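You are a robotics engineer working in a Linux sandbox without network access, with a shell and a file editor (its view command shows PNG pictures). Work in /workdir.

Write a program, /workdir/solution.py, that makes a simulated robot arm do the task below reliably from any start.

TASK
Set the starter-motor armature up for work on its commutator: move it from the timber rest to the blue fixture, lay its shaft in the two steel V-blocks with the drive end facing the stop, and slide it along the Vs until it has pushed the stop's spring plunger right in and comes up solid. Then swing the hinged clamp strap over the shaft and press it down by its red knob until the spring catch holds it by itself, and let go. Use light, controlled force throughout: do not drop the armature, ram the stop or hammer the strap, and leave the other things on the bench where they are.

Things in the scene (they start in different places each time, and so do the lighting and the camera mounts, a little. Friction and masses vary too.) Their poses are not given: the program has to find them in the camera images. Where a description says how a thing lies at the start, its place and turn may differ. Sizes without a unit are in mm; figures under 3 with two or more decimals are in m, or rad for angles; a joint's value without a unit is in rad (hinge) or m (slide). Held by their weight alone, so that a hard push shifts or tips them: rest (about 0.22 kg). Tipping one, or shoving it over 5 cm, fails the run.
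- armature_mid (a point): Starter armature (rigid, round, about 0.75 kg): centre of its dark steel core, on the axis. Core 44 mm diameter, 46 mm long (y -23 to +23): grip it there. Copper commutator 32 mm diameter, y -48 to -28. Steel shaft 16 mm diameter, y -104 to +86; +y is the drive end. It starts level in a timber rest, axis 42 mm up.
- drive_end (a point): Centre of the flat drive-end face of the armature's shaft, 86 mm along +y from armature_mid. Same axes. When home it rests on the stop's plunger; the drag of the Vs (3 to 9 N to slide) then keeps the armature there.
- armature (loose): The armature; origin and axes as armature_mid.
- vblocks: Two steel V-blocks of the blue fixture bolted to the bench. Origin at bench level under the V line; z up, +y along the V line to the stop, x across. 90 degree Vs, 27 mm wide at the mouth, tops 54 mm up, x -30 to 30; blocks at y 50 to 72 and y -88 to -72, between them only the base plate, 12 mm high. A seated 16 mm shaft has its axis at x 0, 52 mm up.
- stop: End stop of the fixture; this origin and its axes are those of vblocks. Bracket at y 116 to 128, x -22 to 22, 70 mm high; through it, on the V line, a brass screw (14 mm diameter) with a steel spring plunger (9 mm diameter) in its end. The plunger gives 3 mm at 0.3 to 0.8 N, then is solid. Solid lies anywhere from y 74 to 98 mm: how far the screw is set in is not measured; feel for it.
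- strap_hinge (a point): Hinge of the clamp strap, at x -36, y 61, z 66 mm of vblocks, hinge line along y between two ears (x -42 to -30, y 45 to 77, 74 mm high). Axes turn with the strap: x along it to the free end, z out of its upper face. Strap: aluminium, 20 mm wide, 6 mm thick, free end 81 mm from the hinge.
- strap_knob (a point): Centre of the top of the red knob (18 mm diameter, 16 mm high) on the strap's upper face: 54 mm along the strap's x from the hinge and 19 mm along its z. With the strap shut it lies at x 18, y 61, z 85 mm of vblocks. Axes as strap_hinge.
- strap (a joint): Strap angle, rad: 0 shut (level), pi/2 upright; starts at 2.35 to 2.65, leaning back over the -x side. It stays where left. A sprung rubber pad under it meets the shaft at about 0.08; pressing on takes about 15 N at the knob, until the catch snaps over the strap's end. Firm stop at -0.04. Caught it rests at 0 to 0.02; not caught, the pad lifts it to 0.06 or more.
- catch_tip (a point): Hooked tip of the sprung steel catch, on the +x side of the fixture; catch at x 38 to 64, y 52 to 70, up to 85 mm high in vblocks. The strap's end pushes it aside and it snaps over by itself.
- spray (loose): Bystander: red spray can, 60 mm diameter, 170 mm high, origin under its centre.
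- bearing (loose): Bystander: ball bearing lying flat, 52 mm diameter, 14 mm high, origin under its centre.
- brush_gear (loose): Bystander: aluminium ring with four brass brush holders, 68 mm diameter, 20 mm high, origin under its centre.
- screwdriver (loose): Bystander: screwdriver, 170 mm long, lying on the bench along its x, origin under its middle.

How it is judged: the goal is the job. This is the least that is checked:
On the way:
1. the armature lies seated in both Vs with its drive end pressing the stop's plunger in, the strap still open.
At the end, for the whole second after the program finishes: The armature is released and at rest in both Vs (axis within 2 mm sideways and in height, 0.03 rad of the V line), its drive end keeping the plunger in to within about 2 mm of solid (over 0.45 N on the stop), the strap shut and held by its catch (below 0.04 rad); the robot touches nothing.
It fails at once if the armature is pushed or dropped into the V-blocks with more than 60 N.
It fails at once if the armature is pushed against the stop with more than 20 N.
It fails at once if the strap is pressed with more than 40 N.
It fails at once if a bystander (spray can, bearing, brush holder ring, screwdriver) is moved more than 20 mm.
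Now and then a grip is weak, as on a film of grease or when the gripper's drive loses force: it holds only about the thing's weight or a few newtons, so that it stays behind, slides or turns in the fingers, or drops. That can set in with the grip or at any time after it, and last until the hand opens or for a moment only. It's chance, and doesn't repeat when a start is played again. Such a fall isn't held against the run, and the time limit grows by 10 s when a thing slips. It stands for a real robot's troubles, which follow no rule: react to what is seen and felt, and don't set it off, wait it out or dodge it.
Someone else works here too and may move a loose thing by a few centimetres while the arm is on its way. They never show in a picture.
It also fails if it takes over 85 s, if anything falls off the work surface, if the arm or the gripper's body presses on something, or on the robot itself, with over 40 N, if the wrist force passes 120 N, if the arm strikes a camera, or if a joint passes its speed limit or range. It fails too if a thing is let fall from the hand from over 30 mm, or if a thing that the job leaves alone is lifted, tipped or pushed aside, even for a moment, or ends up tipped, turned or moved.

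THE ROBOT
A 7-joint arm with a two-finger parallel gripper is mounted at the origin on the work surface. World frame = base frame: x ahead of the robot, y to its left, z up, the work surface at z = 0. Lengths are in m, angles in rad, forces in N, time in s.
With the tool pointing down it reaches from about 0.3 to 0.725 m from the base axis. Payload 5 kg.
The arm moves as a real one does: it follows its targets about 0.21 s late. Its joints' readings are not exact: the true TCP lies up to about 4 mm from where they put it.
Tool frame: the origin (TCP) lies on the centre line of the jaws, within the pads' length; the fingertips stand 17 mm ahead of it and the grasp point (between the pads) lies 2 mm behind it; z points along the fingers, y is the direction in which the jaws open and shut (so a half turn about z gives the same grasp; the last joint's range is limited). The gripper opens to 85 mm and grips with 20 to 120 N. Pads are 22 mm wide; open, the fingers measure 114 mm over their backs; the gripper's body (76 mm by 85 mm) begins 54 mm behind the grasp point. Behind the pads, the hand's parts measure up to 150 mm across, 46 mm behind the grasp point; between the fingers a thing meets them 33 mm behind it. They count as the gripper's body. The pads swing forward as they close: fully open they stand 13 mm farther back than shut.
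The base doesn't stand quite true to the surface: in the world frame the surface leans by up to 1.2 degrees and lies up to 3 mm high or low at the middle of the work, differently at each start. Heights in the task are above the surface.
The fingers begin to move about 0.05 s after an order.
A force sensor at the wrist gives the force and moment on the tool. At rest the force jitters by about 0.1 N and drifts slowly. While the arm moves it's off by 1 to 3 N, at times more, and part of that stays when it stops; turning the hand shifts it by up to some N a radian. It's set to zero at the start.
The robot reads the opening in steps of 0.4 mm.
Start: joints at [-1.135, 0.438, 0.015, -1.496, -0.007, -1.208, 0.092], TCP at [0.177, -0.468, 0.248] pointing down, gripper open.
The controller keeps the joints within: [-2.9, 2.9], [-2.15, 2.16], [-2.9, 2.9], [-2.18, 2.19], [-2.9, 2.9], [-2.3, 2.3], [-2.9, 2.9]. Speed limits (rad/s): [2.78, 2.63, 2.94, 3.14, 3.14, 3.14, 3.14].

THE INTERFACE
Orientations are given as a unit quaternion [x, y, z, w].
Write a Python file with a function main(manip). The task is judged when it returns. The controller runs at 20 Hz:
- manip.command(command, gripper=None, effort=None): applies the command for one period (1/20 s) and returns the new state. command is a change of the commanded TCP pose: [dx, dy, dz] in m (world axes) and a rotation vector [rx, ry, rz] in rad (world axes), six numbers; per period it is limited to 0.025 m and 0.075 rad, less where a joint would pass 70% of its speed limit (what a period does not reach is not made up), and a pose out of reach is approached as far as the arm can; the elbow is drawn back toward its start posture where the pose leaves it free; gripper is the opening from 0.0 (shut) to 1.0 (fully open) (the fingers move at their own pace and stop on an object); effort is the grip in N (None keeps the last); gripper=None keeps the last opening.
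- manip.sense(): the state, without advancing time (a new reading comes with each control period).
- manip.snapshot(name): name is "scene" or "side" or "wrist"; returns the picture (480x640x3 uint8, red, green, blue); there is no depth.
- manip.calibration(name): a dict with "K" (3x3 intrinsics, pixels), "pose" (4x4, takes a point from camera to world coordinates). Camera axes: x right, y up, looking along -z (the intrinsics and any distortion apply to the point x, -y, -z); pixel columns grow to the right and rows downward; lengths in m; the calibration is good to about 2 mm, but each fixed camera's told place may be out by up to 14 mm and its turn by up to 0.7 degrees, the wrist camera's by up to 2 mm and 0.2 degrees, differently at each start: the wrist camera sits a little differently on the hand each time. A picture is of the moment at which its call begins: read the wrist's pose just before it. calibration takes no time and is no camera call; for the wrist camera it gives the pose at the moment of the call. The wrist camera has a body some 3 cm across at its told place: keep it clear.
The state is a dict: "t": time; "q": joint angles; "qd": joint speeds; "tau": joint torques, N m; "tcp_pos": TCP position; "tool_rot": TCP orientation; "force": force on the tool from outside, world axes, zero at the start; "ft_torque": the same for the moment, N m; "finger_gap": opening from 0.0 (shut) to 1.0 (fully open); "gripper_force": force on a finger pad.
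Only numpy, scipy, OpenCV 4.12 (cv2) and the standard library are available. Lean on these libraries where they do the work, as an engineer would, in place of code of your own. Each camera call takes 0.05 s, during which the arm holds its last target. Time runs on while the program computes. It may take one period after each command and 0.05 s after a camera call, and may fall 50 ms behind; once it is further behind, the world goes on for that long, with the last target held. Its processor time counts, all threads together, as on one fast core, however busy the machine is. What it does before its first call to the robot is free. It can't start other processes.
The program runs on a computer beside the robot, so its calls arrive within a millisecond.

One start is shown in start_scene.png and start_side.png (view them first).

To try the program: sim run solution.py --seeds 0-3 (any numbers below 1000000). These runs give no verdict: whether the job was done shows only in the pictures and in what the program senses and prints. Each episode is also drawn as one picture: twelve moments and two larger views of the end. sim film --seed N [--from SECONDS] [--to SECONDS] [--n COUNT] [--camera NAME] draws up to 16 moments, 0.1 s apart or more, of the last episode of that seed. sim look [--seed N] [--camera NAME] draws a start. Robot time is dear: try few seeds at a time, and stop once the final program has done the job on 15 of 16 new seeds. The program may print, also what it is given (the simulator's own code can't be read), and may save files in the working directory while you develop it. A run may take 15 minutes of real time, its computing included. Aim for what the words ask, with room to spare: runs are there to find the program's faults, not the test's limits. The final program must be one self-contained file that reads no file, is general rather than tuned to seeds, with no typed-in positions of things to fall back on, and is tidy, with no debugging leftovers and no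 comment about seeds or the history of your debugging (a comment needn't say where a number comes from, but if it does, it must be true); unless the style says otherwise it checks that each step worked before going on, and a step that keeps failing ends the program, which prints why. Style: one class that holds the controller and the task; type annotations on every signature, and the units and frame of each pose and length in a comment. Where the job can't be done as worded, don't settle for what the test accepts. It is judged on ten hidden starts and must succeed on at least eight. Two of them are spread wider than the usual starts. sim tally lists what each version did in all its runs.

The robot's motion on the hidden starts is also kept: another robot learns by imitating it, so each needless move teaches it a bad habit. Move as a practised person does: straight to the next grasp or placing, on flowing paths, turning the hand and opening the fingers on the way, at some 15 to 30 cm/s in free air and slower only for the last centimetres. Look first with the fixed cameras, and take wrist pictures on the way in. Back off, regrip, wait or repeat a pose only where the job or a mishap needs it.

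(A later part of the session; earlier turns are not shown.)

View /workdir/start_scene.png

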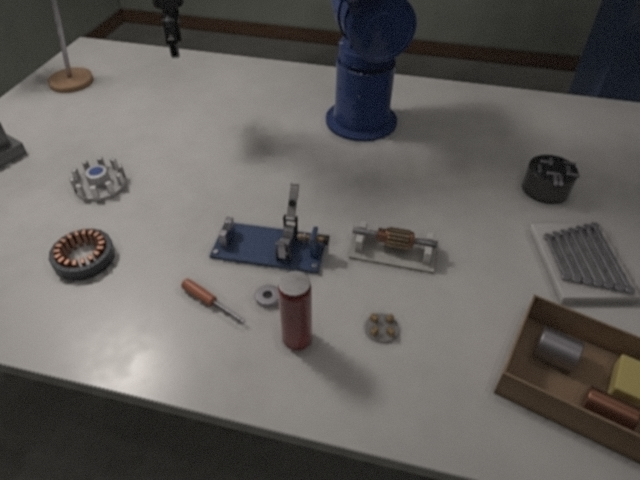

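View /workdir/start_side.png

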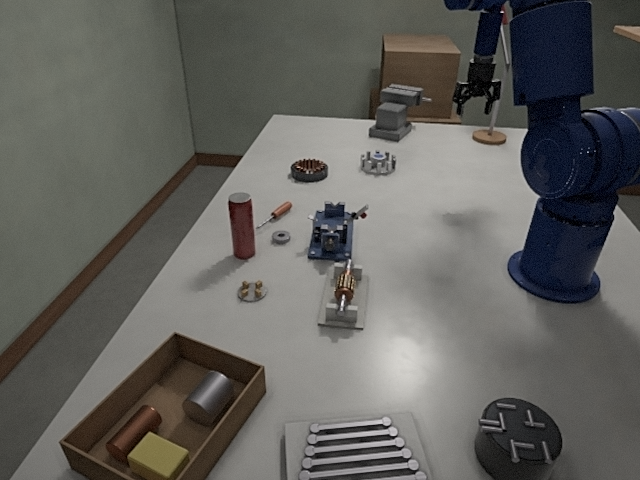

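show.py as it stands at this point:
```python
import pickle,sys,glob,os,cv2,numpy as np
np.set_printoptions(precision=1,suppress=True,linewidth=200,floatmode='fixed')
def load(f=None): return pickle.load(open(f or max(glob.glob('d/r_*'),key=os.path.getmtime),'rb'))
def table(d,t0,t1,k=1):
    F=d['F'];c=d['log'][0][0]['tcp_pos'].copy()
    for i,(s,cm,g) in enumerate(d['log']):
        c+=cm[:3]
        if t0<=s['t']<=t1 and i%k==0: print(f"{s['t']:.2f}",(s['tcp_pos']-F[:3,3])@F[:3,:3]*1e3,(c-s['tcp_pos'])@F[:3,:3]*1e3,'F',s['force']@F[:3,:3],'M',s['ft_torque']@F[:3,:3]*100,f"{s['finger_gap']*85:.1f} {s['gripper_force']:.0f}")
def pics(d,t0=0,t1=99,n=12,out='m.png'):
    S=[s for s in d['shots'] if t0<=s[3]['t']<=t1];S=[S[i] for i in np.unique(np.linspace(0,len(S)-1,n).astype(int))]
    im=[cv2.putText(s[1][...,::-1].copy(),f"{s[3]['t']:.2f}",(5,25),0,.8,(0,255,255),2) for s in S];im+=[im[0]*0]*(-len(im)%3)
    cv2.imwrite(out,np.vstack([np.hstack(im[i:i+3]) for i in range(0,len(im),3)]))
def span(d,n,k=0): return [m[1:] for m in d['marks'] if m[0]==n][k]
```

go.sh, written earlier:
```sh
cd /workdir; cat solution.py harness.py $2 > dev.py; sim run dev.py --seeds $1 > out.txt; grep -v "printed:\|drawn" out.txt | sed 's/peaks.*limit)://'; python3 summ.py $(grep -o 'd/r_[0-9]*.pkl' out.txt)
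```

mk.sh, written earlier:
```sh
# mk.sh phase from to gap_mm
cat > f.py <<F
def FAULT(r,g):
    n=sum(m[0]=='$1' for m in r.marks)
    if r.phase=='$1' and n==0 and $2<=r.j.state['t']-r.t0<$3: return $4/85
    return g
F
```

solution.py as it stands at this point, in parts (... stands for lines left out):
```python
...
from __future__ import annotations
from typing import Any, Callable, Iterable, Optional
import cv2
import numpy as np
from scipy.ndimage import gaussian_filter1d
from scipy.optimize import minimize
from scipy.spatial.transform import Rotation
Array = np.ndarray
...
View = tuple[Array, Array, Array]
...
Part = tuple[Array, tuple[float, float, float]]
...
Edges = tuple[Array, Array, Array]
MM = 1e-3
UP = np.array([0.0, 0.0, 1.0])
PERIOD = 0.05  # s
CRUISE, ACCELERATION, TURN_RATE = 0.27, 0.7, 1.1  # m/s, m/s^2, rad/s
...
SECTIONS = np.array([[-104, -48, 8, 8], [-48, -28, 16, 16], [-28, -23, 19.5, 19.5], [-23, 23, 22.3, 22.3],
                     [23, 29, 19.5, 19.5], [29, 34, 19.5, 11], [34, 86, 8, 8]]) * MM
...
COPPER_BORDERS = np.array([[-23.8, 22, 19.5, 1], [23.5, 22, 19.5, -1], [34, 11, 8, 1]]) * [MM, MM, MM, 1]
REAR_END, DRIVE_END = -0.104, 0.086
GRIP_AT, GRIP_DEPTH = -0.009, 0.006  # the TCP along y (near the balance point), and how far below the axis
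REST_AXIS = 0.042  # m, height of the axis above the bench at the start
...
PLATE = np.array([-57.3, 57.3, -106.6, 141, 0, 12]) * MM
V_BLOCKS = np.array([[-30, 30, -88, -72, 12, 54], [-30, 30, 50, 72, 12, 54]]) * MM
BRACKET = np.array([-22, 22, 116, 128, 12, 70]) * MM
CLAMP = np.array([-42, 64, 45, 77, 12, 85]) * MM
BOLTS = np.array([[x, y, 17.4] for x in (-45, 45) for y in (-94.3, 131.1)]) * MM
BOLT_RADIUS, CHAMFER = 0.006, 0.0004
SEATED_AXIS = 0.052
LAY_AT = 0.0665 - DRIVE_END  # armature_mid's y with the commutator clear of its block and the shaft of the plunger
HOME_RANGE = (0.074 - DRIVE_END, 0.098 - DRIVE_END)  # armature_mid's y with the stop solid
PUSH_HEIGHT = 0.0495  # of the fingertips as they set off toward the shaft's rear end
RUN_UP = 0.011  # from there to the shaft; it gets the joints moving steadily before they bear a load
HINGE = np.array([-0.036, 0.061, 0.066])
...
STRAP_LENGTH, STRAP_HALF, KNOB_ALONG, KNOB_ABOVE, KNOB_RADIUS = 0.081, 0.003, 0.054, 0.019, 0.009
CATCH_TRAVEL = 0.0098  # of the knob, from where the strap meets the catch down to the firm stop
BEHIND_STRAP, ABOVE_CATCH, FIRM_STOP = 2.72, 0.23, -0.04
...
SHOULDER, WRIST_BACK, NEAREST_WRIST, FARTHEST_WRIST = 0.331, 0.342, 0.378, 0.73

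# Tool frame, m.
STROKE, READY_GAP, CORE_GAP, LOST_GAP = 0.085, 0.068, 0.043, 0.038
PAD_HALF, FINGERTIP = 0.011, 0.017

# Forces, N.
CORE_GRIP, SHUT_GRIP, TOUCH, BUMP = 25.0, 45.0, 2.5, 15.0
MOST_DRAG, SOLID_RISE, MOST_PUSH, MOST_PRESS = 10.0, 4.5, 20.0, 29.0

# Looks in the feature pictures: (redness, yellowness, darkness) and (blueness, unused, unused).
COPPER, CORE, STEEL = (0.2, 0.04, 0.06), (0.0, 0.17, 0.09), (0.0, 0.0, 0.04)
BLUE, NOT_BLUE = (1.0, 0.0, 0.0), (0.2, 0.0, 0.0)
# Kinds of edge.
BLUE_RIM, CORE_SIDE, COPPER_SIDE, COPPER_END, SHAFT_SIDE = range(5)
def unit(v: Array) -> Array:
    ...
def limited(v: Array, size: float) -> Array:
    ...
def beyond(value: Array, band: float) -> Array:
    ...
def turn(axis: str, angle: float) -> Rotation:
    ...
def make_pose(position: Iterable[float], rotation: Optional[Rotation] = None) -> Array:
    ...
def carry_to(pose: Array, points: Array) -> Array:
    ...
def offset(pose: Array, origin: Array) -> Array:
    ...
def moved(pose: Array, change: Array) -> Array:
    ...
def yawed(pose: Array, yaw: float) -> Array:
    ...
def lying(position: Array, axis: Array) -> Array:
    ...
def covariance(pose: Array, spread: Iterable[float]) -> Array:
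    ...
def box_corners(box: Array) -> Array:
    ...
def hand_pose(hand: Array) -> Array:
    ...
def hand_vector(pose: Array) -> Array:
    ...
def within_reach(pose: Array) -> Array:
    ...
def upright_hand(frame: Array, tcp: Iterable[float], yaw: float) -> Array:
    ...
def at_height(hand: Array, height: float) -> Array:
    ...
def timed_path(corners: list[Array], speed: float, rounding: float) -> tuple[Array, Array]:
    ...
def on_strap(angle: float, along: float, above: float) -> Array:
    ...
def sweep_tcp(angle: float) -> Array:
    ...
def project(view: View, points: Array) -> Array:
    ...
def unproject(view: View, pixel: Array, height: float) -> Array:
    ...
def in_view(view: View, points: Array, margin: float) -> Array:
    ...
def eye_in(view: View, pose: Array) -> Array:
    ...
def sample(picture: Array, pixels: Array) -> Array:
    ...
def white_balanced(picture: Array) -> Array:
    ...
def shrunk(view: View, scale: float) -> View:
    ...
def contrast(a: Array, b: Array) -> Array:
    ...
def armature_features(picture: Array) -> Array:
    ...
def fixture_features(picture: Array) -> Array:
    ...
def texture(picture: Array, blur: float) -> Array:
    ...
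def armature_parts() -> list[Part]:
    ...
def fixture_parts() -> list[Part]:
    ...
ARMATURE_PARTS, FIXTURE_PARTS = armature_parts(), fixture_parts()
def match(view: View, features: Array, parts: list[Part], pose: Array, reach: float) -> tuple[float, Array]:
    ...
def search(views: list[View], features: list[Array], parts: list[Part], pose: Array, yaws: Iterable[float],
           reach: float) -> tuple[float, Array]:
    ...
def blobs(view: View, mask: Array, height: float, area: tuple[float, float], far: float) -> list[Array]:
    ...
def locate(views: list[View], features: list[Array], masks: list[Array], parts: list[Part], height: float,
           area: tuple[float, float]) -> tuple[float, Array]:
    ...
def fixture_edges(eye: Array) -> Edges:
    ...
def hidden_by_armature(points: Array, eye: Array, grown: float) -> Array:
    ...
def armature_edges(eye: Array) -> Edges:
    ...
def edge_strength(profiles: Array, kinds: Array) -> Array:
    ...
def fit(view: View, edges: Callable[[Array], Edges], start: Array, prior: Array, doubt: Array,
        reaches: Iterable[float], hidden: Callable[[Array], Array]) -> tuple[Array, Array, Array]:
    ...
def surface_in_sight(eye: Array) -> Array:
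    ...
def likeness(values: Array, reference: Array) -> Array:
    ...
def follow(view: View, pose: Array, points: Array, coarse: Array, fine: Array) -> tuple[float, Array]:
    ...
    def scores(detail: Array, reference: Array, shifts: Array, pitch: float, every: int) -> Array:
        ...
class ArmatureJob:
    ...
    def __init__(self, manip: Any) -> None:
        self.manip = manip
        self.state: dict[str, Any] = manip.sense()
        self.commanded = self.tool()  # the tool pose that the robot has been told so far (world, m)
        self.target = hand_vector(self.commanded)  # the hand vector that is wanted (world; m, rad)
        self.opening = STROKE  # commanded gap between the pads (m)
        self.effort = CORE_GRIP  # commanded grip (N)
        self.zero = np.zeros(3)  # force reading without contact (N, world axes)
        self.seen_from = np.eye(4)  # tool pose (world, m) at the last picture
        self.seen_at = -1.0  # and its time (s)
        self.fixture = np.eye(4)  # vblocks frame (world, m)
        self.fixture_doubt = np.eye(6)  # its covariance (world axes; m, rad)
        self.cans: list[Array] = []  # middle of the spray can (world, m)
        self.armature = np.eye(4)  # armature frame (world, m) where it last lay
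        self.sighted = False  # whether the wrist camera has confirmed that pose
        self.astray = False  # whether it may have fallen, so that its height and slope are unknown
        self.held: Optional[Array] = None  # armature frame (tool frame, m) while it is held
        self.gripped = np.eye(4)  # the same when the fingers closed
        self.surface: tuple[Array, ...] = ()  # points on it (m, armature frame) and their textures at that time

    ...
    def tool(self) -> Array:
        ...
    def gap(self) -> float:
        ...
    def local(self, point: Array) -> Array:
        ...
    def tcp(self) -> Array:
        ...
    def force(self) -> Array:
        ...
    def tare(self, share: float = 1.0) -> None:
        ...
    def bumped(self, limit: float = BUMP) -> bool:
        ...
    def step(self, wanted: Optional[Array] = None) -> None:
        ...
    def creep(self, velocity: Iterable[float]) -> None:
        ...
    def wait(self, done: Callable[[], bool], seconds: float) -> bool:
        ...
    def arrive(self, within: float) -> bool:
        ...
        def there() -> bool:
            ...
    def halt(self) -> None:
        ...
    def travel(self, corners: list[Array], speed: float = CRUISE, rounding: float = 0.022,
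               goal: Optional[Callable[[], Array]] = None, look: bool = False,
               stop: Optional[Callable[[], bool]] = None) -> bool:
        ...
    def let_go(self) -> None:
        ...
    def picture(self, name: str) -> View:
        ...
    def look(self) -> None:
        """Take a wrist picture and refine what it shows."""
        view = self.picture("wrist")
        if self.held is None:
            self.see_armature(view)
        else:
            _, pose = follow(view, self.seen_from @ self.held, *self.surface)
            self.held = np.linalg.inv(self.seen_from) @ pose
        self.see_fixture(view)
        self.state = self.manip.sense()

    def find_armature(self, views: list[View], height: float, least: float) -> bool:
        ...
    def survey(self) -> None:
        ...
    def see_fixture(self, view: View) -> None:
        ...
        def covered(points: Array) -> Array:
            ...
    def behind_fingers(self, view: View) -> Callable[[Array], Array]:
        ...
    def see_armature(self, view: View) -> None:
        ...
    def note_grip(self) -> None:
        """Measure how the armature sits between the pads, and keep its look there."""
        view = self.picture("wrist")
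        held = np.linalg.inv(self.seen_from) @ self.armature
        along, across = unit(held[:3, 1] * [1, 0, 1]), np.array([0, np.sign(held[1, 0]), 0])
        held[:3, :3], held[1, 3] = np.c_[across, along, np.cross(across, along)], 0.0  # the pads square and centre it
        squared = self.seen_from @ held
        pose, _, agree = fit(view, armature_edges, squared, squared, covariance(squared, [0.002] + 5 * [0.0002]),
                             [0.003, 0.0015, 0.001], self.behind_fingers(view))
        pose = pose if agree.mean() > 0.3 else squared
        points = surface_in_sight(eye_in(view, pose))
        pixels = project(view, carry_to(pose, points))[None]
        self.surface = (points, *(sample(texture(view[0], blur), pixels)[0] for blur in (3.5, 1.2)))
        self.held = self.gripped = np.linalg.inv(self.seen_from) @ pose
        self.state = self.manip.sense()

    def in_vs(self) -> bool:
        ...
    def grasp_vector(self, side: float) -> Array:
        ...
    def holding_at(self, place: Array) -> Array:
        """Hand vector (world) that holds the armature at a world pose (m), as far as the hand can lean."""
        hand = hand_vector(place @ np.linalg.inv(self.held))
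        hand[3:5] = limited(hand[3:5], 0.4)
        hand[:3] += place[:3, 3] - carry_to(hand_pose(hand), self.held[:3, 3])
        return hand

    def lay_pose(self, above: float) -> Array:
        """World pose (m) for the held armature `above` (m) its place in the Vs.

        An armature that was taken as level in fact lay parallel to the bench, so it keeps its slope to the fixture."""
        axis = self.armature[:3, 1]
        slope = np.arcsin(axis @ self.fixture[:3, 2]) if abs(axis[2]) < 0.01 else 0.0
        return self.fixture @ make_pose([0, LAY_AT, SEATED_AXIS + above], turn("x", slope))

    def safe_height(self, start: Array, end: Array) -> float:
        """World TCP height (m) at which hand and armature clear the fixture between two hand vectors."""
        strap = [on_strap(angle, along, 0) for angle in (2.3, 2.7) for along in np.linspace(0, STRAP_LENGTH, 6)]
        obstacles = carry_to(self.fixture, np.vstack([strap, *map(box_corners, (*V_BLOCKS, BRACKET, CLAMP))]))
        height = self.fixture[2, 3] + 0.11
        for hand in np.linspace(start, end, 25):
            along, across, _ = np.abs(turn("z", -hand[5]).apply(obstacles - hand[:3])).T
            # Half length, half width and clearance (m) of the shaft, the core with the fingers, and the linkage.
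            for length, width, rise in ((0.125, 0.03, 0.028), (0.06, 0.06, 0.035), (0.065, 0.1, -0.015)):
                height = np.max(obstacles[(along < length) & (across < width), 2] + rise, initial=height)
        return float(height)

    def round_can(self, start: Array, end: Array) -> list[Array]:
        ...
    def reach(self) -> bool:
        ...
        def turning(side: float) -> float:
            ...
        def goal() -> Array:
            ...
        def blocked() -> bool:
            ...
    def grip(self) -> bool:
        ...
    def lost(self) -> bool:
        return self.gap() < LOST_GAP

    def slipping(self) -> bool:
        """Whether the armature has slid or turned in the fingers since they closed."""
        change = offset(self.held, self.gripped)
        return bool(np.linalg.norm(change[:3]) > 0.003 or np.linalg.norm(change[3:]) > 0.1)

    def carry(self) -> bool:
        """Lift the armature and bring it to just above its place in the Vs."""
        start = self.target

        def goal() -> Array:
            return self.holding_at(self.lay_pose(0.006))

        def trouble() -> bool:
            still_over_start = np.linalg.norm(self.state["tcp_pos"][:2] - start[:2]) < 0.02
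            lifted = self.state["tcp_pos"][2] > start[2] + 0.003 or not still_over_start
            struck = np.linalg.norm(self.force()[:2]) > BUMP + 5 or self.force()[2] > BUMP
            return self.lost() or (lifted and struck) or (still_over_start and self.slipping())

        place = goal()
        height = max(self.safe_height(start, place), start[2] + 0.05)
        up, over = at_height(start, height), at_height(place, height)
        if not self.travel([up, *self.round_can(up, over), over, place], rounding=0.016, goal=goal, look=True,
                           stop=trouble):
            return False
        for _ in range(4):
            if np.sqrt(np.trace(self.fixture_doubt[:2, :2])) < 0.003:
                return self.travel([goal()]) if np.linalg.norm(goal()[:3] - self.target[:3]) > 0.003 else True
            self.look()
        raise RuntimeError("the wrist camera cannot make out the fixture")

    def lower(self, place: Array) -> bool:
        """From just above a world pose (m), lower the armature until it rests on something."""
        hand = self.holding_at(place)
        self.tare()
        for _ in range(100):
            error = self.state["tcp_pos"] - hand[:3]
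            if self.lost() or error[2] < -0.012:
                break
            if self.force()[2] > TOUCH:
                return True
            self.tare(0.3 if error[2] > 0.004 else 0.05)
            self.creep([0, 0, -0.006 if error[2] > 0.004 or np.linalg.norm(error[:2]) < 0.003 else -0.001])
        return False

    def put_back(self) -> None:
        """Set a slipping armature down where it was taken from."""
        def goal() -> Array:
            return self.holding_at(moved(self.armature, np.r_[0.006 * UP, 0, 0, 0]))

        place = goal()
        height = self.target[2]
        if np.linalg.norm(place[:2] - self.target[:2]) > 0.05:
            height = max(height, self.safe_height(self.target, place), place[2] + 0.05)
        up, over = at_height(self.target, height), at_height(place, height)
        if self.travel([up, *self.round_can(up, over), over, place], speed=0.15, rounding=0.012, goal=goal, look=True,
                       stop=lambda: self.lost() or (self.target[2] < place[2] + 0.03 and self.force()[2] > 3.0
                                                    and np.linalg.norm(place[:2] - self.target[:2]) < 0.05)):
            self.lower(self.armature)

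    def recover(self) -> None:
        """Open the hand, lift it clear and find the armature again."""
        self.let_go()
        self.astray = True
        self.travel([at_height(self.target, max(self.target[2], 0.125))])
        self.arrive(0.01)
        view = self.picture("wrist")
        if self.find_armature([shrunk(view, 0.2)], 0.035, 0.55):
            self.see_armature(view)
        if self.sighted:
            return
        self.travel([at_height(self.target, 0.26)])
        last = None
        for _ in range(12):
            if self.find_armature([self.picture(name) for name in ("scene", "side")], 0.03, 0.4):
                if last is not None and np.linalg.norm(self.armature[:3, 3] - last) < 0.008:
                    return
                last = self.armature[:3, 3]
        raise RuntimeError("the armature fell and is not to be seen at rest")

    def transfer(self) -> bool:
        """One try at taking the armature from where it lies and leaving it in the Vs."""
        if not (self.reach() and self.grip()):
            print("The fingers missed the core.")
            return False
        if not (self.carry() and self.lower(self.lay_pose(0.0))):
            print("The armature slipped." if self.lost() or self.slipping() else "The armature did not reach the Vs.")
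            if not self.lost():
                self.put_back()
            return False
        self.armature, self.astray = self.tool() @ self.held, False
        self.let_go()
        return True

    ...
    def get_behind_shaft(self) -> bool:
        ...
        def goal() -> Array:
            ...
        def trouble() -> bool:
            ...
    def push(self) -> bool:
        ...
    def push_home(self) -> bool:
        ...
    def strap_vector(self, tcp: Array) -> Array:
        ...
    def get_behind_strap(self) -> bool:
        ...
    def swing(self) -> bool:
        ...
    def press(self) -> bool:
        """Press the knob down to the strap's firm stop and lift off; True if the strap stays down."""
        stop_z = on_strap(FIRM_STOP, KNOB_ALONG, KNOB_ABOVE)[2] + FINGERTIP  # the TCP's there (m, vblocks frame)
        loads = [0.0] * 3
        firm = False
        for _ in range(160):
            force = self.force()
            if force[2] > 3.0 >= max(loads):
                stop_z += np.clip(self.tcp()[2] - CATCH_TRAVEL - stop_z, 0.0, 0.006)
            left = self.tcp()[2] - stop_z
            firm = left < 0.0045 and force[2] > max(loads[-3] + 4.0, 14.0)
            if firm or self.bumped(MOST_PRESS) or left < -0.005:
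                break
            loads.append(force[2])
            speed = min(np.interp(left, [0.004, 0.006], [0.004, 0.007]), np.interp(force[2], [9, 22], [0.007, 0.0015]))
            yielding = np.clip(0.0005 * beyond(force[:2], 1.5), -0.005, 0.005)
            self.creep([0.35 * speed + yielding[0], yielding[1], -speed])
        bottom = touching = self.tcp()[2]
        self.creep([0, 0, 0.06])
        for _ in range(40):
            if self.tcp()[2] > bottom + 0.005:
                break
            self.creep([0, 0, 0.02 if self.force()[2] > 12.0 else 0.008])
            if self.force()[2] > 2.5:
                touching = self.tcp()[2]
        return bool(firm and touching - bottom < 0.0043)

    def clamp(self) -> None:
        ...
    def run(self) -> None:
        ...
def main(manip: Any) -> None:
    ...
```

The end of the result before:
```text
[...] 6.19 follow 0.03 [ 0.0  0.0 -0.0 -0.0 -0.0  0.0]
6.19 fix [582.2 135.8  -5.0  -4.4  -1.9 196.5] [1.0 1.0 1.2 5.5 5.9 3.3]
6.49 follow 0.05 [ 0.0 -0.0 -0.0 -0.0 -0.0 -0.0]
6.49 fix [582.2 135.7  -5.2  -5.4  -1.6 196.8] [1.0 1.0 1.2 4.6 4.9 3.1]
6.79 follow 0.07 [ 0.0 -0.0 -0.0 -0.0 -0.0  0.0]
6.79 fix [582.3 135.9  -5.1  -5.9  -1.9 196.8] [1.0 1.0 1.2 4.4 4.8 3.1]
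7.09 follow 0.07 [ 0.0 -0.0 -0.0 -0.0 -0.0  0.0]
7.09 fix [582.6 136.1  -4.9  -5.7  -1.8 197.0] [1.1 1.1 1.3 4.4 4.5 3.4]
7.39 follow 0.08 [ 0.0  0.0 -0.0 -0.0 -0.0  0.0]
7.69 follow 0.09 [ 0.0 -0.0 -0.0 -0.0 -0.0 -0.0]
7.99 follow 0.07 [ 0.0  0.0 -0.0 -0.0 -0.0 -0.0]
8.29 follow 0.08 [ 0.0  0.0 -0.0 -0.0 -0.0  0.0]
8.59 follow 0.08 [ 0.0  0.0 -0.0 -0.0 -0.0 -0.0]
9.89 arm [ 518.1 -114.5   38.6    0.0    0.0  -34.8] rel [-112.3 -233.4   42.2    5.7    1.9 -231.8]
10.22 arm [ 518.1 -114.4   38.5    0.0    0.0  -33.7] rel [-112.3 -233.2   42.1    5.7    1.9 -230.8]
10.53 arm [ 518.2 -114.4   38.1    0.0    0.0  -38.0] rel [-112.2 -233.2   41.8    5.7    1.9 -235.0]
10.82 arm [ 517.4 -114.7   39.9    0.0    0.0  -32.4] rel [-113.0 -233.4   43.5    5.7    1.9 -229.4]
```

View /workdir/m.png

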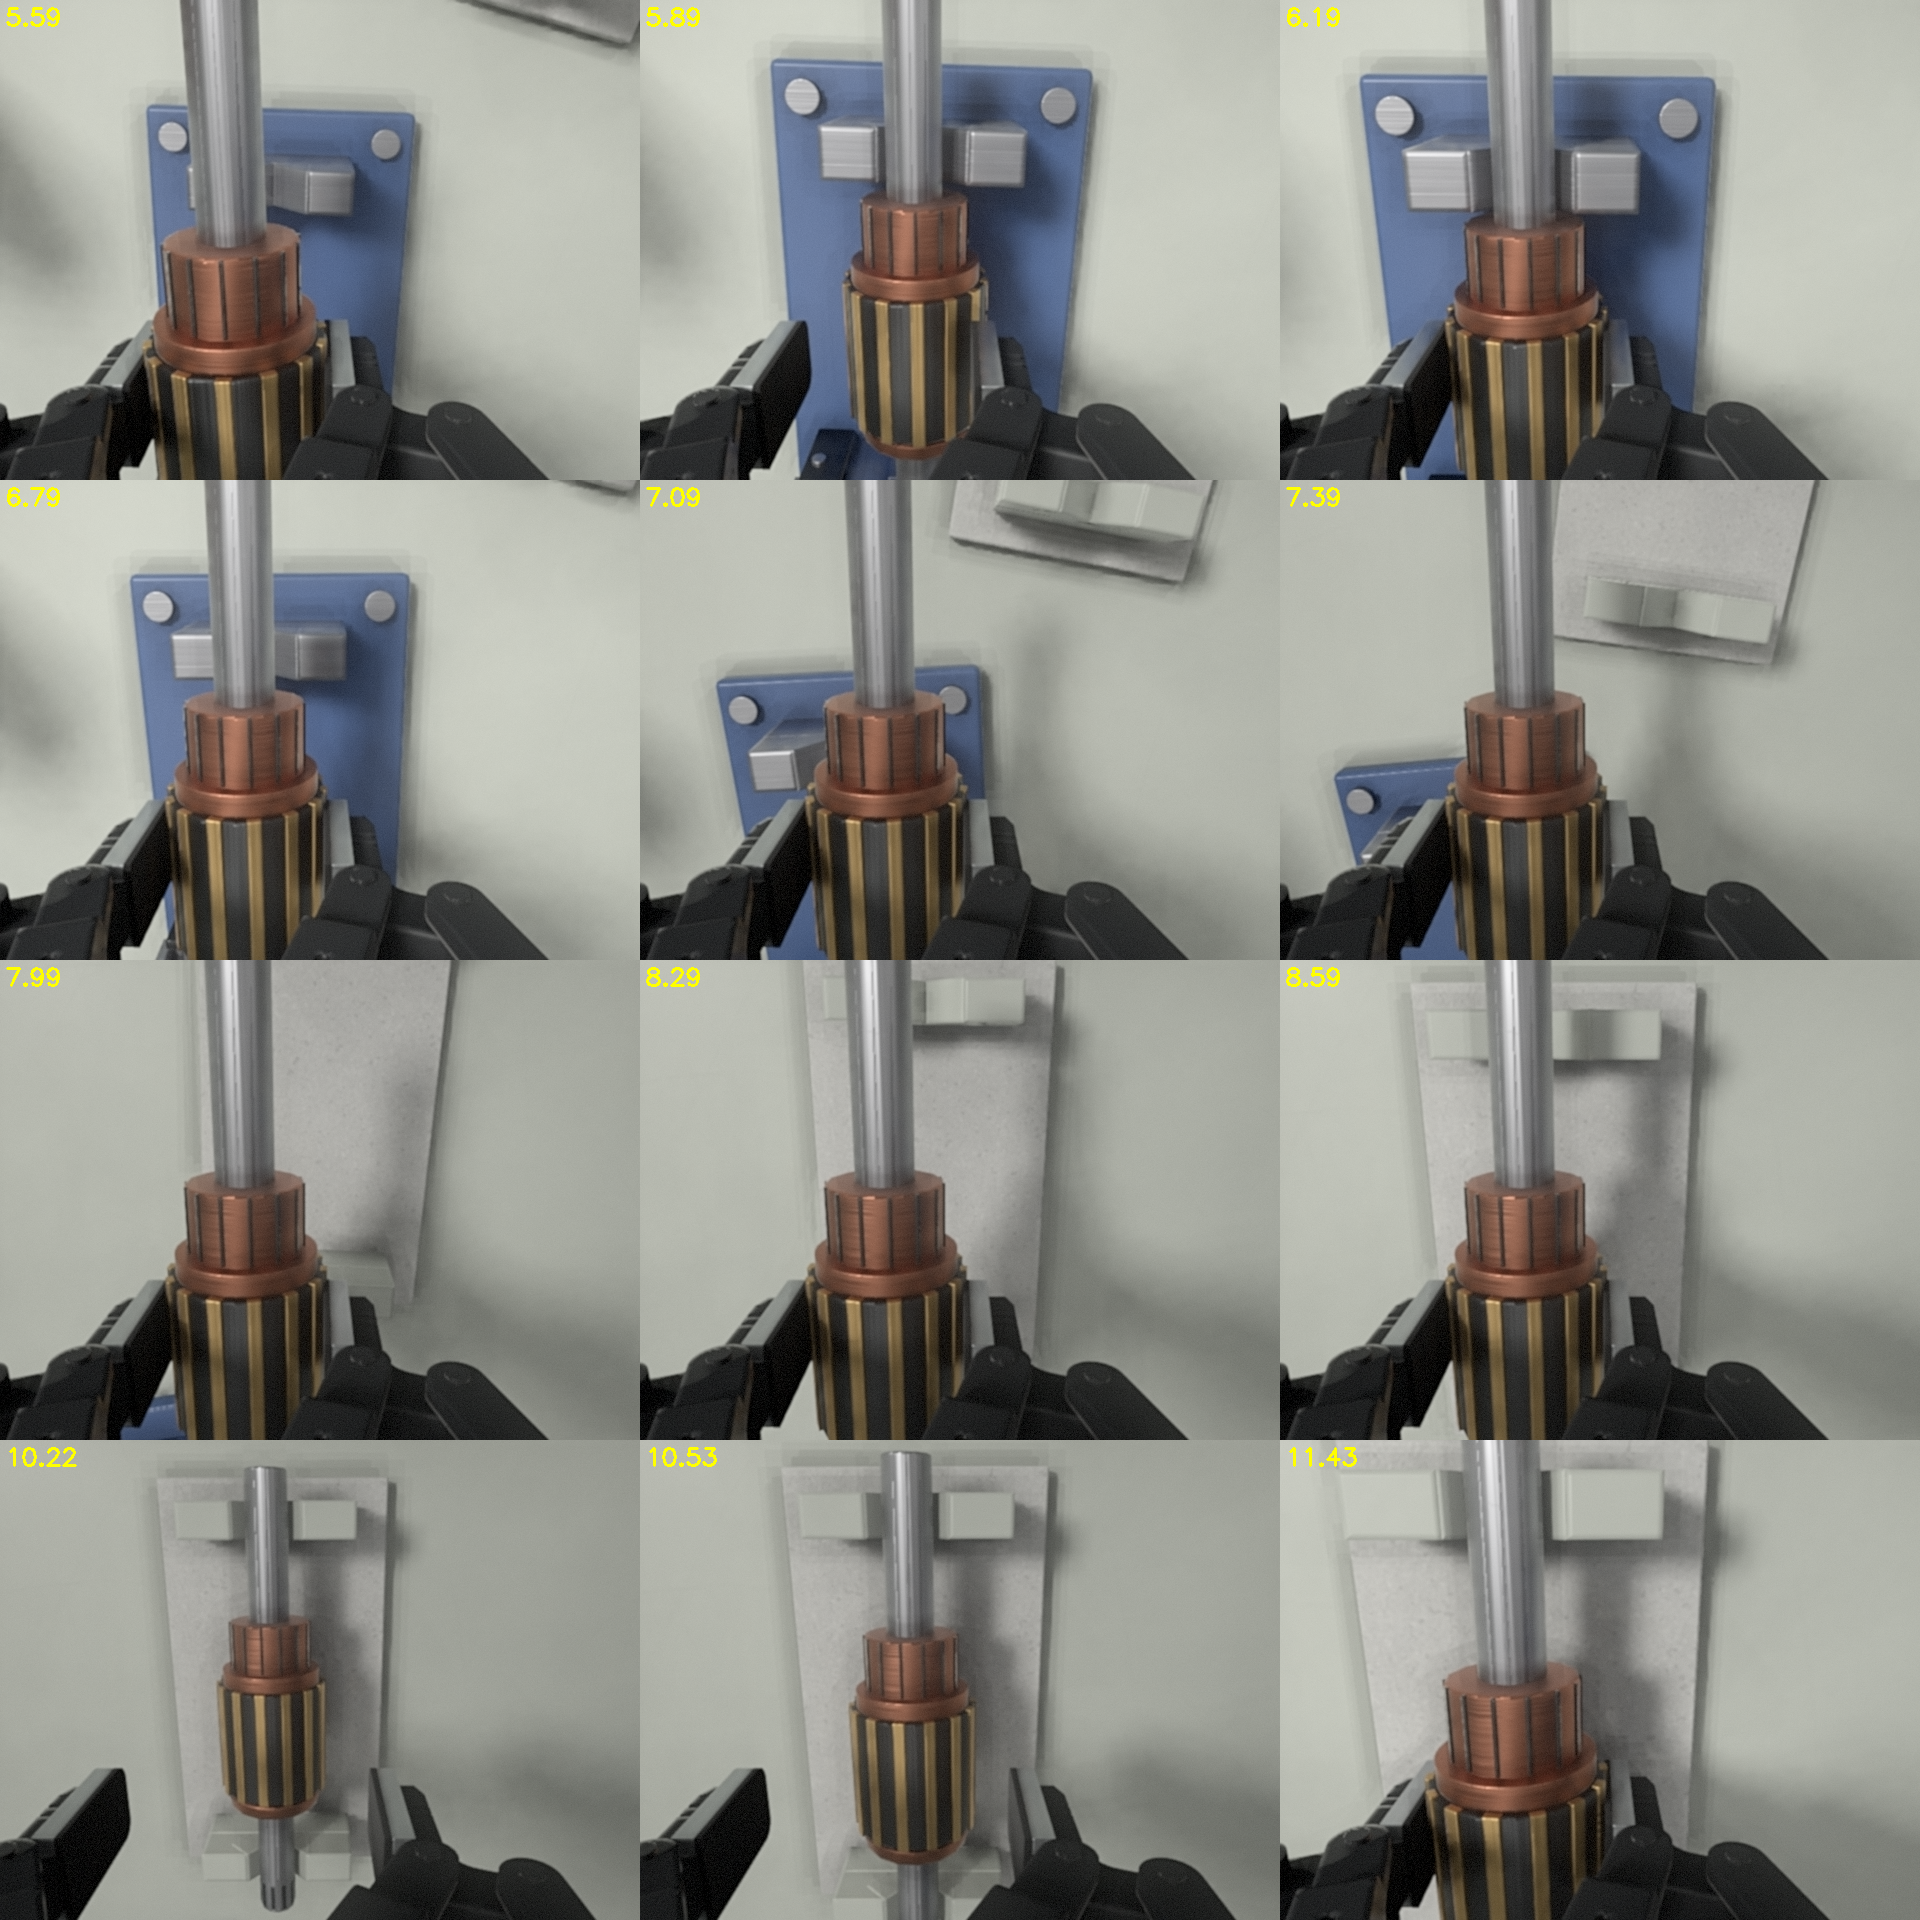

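```bash
cd /workdir && python3 -c "
from show import *
for f in sorted(glob.glob('d/r_*'),key=os.path.getmtime)[-15:]:
    d=load(f);a,b=span(d,'carry',-1);g=span(d,'grip',-1)[0];L=[s for s,_,_ in d['log']]
    z=[s for s in L if s['t']<=g][-1]['force'];W=np.array([s['force']-z for s in L if b-1.0<s['t']<=b]);print(f,W[:,2].max().round(1),W[:,2].min().round(1),min([float(x.split()[2]) for x in d.get('tr',[]) if 'follow' in x and a<float(x.split()[0])],default=0))
"
python3 - <<'E'
s=open('/workdir/solution.py').read()
def rep(a,b):
    global s
    assert s.count(a)==1,a
    s=s.replace(a,b)
def between(a,b,new):
    global s
    i=s.index(a);j=s.index(b,i);s=s[:i]+new+s[j:]
rep("= 25.0, 45.0, 2.5","= 20.0, 45.0, 2.5")
rep("20.0, 29.0","20.0, 31.0")
rep("        self.surface: tuple","        self.tracked = False  # whether the last wrist picture showed where it sits in the fingers\n        self.surface: tuple")
rep("""            _, pose = follow(view, self.seen_from @ self.held, *self.surface)
            self.held = np.linalg.inv(self.seen_from) @ pose
""","""            score, pose = follow(view, self.seen_from @ self.held, *self.surface)
            self.held, self.tracked = np.linalg.inv(self.seen_from) @ pose, score > 0.5
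""")
rep("        self.held = self.gripped = np.linalg.inv(self.seen_from) @ pose\n","        self.held = self.gripped = np.linalg.inv(self.seen_from) @ pose\n        self.tracked = True\n")
rep("return bool(np.linalg.norm(change[:3]) > 0.003 or np.linalg.norm(change[3:]) > 0.1)","return bool(not self.tracked or np.linalg.norm(change[:3]) > 0.003 or np.linalg.norm(change[3:]) > 0.1)")
between("    def lay_pose(","    def safe_height",'''    def hovering_at(self, place: Array) -> Array:
        """Hand vector (world) just above a world pose (m) of the armature; higher if it may hang low in the fingers."""
        return self.holding_at(place) + np.r_[(0.006 if self.tracked else 0.028) * UP, 0, 0, 0]

    def lay_pose(self) -> Array:
        """World pose (m) at which the armature is laid in the Vs.

        An armature that was taken as level in fact lay parallel to the bench, so it keeps its slope to the fixture."""
        axis = self.armature[:3, 1]
        slope = np.arcsin(axis @ self.fixture[:3, 2]) if abs(axis[2]) < 0.01 else 0.0
        return self.fixture @ make_pose([0, LAY_AT, SEATED_AXIS], turn("x", slope))

    def over(self, hand: Array, within: float) -> bool:
        """Whether the TCP is `within` (m) of the vertical through a hand vector (world)."""
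        return bool(np.linalg.norm(self.state["tcp_pos"][:2] - hand[:2]) < within)

''')
between("    def carry(self)","    def recover(",'''    def carry(self) -> bool:
        """Lift the armature and bring it over its place in the Vs, stopping there if its weight leaves the hand."""
        start = self.target

        def goal() -> Array:
            return self.hovering_at(self.lay_pose())

        def trouble() -> bool:
            force = self.force()
            struck = force[2] > BUMP or np.linalg.norm(force[:2]) > BUMP + 5
            if self.over(start, 0.02):
                return self.lost() or self.slipping() or (struck and self.state["tcp_pos"][2] > start[2] + 0.003)
            return self.lost() or struck or (self.over(goal(), 0.012) and force[2] > -1.5)

        place = goal()
        height = max(self.safe_height(start, place), start[2] + 0.05)
        up, over = at_height(start, height), at_height(place, height)
        if not self.travel([up, *self.round_can(up, over), over, place], rounding=0.016, goal=goal, look=True,
                           stop=trouble) and (self.lost() or not self.over(goal(), 0.015)):
            return False
        for _ in range(4):
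            if np.sqrt(np.trace(self.fixture_doubt[:2, :2])) < 0.003:
                return True
            self.look()
        raise RuntimeError("the wrist camera cannot make out the fixture")

    def lower(self, place: Array) -> bool:
        """From above a world pose (m), lower the armature until it rests on something."""
        if self.force()[2] > 2 * TOUCH:
            return True
        hand = self.holding_at(place)
        self.tare()
        for _ in range(240):
            height = self.state["tcp_pos"][2] - hand[2]
            if self.lost() or height < -0.012:
                break
            if self.force()[2] > TOUCH:
                return True
            self.tare(0.3 if height > 0.004 and self.tracked else 0.05)
            aligned = self.over(hand, 0.003 if height < 0.004 else 0.007)
            speed = np.interp(self.target[2] - hand[2], [0.006, 0.012], [0.006, 0.012]) if aligned else 0.001
            rest = hand - self.target
            self.step(self.target + np.r_[limited(rest[:2], 0.0015), -speed * PERIOD, limited(rest[3:], 0.015)])
        return False

    def put_back(self) -> None:
        """Set the armature down where it was taken from."""
        def goal() -> Array:
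            return self.hovering_at(self.armature)

        def rests() -> bool:
            return self.lost() or (self.over(goal(), 0.03) and self.force()[2] > TOUCH)

        place, height = goal(), self.target[2]
        if not self.over(place, 0.05):
            height = max(height, self.safe_height(self.target, place), place[2] + 0.05)
        up, over = at_height(self.target, height), at_height(place, height)
        if self.travel([up, *self.round_can(up, over), over, place], speed=0.15, rounding=0.012, goal=goal, look=True,
                       stop=rests):
            self.lower(self.armature)

''')
rep("self.lower(self.lay_pose(0.0))","self.lower(self.lay_pose())")
rep("""        self.armature, self.astray = self.tool() @ self.held, False
        self.let_go()
        return True
""","""        self.armature, self.astray = self.tool() @ self.held, False
        self.let_go()
        return self.tracked
""")
rep('"""One try at taking the armature from where it lies and leaving it in the Vs."""','"""One try at taking the armature from where it lies; True if it is known to have been left in the Vs."""')
rep("force[2] > max(loads[-3] + 4.0, 14.0)","force[2] > np.clip(loads[-3] + 4.0, 14.0, 22.0)")
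open('/workdir/solution.py','w').write(s)
E
bash mk.sh carry 1.85 2.1 47; bash go.sh 14 f.py | head -8
bash mk.sh carry 1.0 1.09 43.6; bash go.sh 16 f.py; python3 -c "
from show import *
d=load();a,b=span(d,'carry');table(d,a+.9,a+1.6);print('\n'.join(x for x in d['tr'] if a<float(x.split()[0])<b+5))"
```

```text
d/r_4613151883.pkl -4.2 -7.9 0.93
d/r_4710512317.pkl -6.3 -8.9 0.9
d/r_4711068650.pkl -5.4 -8.4 0.96
d/r_4715712273.pkl -5.3 -8.0 0.93
d/r_4717051898.pkl -5.6 -8.5 0.83
d/r_4740857734.pkl -5.6 -7.9 0.89
d/r_4932485264.pkl -5.5 -9.1 0.92
d/r_4951179671.pkl -4.7 -6.8 0.89
d/r_4952179988.pkl -5.0 -7.7 0.94
d/r_4954156409.pkl -5.4 -8.1 0.93
d/r_4969498342.pkl -4.6 -7.3 0.94
d/r_4982021014.pkl -4.6 -7.9 0.94
d/r_5062865541.pkl -5.7 -8.0 0.93
d/r_5136596039.pkl -6.2 -9.6 0.81
d/r_5348932628.pkl -5.0 -7.1 0.95
seed 14: ran (24.16 s, 0.26 s of it while the program computed)
   {'wrist_N': 29.38, 'joint_speed': 0.29}
    The armature slipped.
    The armature is home and clamped.
    survey@0.0(0N) reach@0.3(2N) grip@3.4(10N) carry@3.8(8N) lower@5.9=FAIL(5N) recover@6.0(10N) get_behind_shaft@6.8(2N) push_home@8.3(11N) get_behind_strap@13.2(2N) swing@15.6(5N) press@17.6(30N)
    d/r_5454267587.pkl
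1 run
d/r_5454267587.pkl fix [581.7 135.3] cans [array([795.5,  57.9,  85.0])]
seed 16: ran (25.04 s, 0.24 s of it while the program computed)
   {'wrist_N': 18.42, 'joint_speed': 0.36}
    The armature is home and clamped.
    survey@0.0(0N) reach@0.3(3N) grip@3.9(7N) carry@4.3(10N) lower@6.6(8N) get_behind_shaft@8.0(2N) push_home@9.6(10N) get_behind_strap@14.3(2N) swing@16.8(5N) press@18.8(19N)
    d/r_5489922469.pkl
1 run
d/r_5489922469.pkl fix [571.7 196.9] cans [array([840.9,  57.6,  85.0])]
  lay [  1.0 -28.4  48.6] W [-0.1 -0.3 -7.8] COM 0.004412254836799299
   [' [  0.9 -19.1  51.3   3.0  -8.5  -8.0]']
  push y [-0.1  0.0  0.1  0.2 -0.2  0.3  8.2  5.9  4.6  3.7  3.5  3.6  7.7  4.1  3.8  3.6  3.4  6.1  5.9  3.7  4.0  5.8  9.8  3.8]
  push z [-0.4  0.2 -0.0  0.0 -0.0 -0.1  5.8  0.3 -1.3 -2.5 -2.7 -1.9  3.2 -1.5 -2.4 -2.6 -2.6  2.3  0.6 -2.5 -2.7 -2.7 -2.7 -2.9]
  tcp z [70.7 68.1 68.4 69.0 69.4 70.1 70.1 70.5 71.3 71.2 71.7 72.0] end [   3.1 -110.3   72.0] tail [ 7.8  7.5  8.6  9.8  9.5  9.4  9.4  3.8 -0.3]
  press bottom [ 18.6  60.1 100.4] Fz [ 1  0  0  0  0  0  0  0  0  0  4  4  6  8  8  5  6  7  8  7  7  6  6  5  8  8  9  9 10 10 11 13 18 13  7  6  6  5  5  0  0  0] lift 2.7421678938190723
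5.29 [  90.7 -223.4  114.1] [-19.7  42.9  -2.0] F [-0.5  0.1 -8.2] M [-1.9  1.0  0.2] 43.3 22
5.34 [  85.5 -214.4  114.6] [-20.7  50.2  -2.5] F [-2.3 -0.9 -7.2] M [-19.2  16.5   0.9] 43.3 22
5.39 [  81.2 -203.6  114.9] [-21.3  52.1  -2.8] F [-0.2 -2.0 -9.4] M [-14.6  -1.9   1.1] 43.3 22
5.44 [  76.7 -191.2  115.1] [-21.8  52.3  -3.0] F [-0.8  0.3 -8.2] M [-5.7 -4.0  0.2] 43.3 22
5.49 [  71.7 -178.1  115.3] [-21.6  51.8  -3.2] F [-0.3 -0.8 -8.0] M [-5.1  1.0 -0.0] 43.3 22
5.59 [  61.6 -152.0  115.7] [-19.8  47.1  -3.7] F [-0.6  0.4 -7.6] M [10.3  7.3  1.8] 43.3 22
5.64 [  57.2 -140.3  115.9] [-21.7  51.7  -3.8] F [-0.5 -1.0 -7.4] M [-4.9 -0.1 -1.2] 43.3 22
5.69 [  52.7 -128.4  116.0] [-22.2  52.4  -3.9] F [ 0.3 -0.2 -8.0] M [-7.8 -1.5 -0.7] 43.3 22
5.74 [  47.9 -115.7  116.0] [-22.1  52.1  -3.9] F [ 0.9 -0.5 -7.4] M [-5.8 -0.1  0.6] 43.3 22
5.79 [  42.7 -102.5  115.9] [-21.2  49.9  -4.1] F [-0.5 -0.6 -8.2] M [-2.5  1.9  0.4] 43.3 22
5.89 [ 32.7 -76.8 116.2] [-20.8  39.2  -7.5] F [-1.0  0.9 -8.2] M [10.6  7.7  0.8] 43.3 22
5.94 [ 28.5 -65.7 116.3] [-20.8  32.4 -10.6] F [-0.7  0.6 -7.9] M [ 5.6 -0.1  0.4] 43.3 22
4.59 follow 1.00 [ 0.0  0.0  0.0 -0.0 -0.0 -0.0]
4.89 follow 0.98 [ 0.0  0.0  0.0  0.0 -0.0  0.0]
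5.19 follow 0.97 [-0.0  0.0  0.0 -0.0 -0.0  0.0]
5.49 follow 0.95 [-0.0 -0.0  0.0 -0.0 -0.0  0.0]
5.79 follow 0.93 [-0.0  0.0  0.0 -0.0 -0.0  0.0]
5.79 fix [ 575.0  199.9   -1.5    3.9    0.6 -137.6] [ 1.6  1.5  3.0 10.5  9.5 11.7]
6.09 follow 0.91 [-0.0  0.0  0.0 -0.0 -0.0  0.0]
6.09 fix [ 574.8  198.0    0.3    3.9    1.0 -138.2] [1.1 1.1 2.6 7.8 8.3 5.0]
6.39 follow 0.90 [-0.0  0.0  0.0 -0.0 -0.0  0.0]
6.39 fix [ 574.2  197.8   -1.7    0.4    5.2 -137.6] [1.0 1.0 1.3 6.1 6.2 3.6]
8.04 fix [ 574.2  197.5   -1.9   -1.5    7.2 -136.8] [1.0 1.0 1.2 4.9 5.3 3.3]
8.34 fix [ 574.2  197.4   -1.9   -2.4    8.7 -136.3] [1.0 1.0 1.2 4.2 4.6 3.2]
8.64 arm [ 572.9  178.5   49.4    0.0    0.0 -144.3] rel [  0.9 -19.1  51.3   3.0  -8.5  -8.0]
8.64 fix [ 574.0  197.6   -2.1   -3.6    8.8 -135.3] [1.0 1.0 1.2 3.7 4.2 3.0]
8.94 fix [ 574.4  198.0   -2.1   -3.1    9.1 -135.4] [1.0 1.0 1.2 3.7 3.9 3.2]
```

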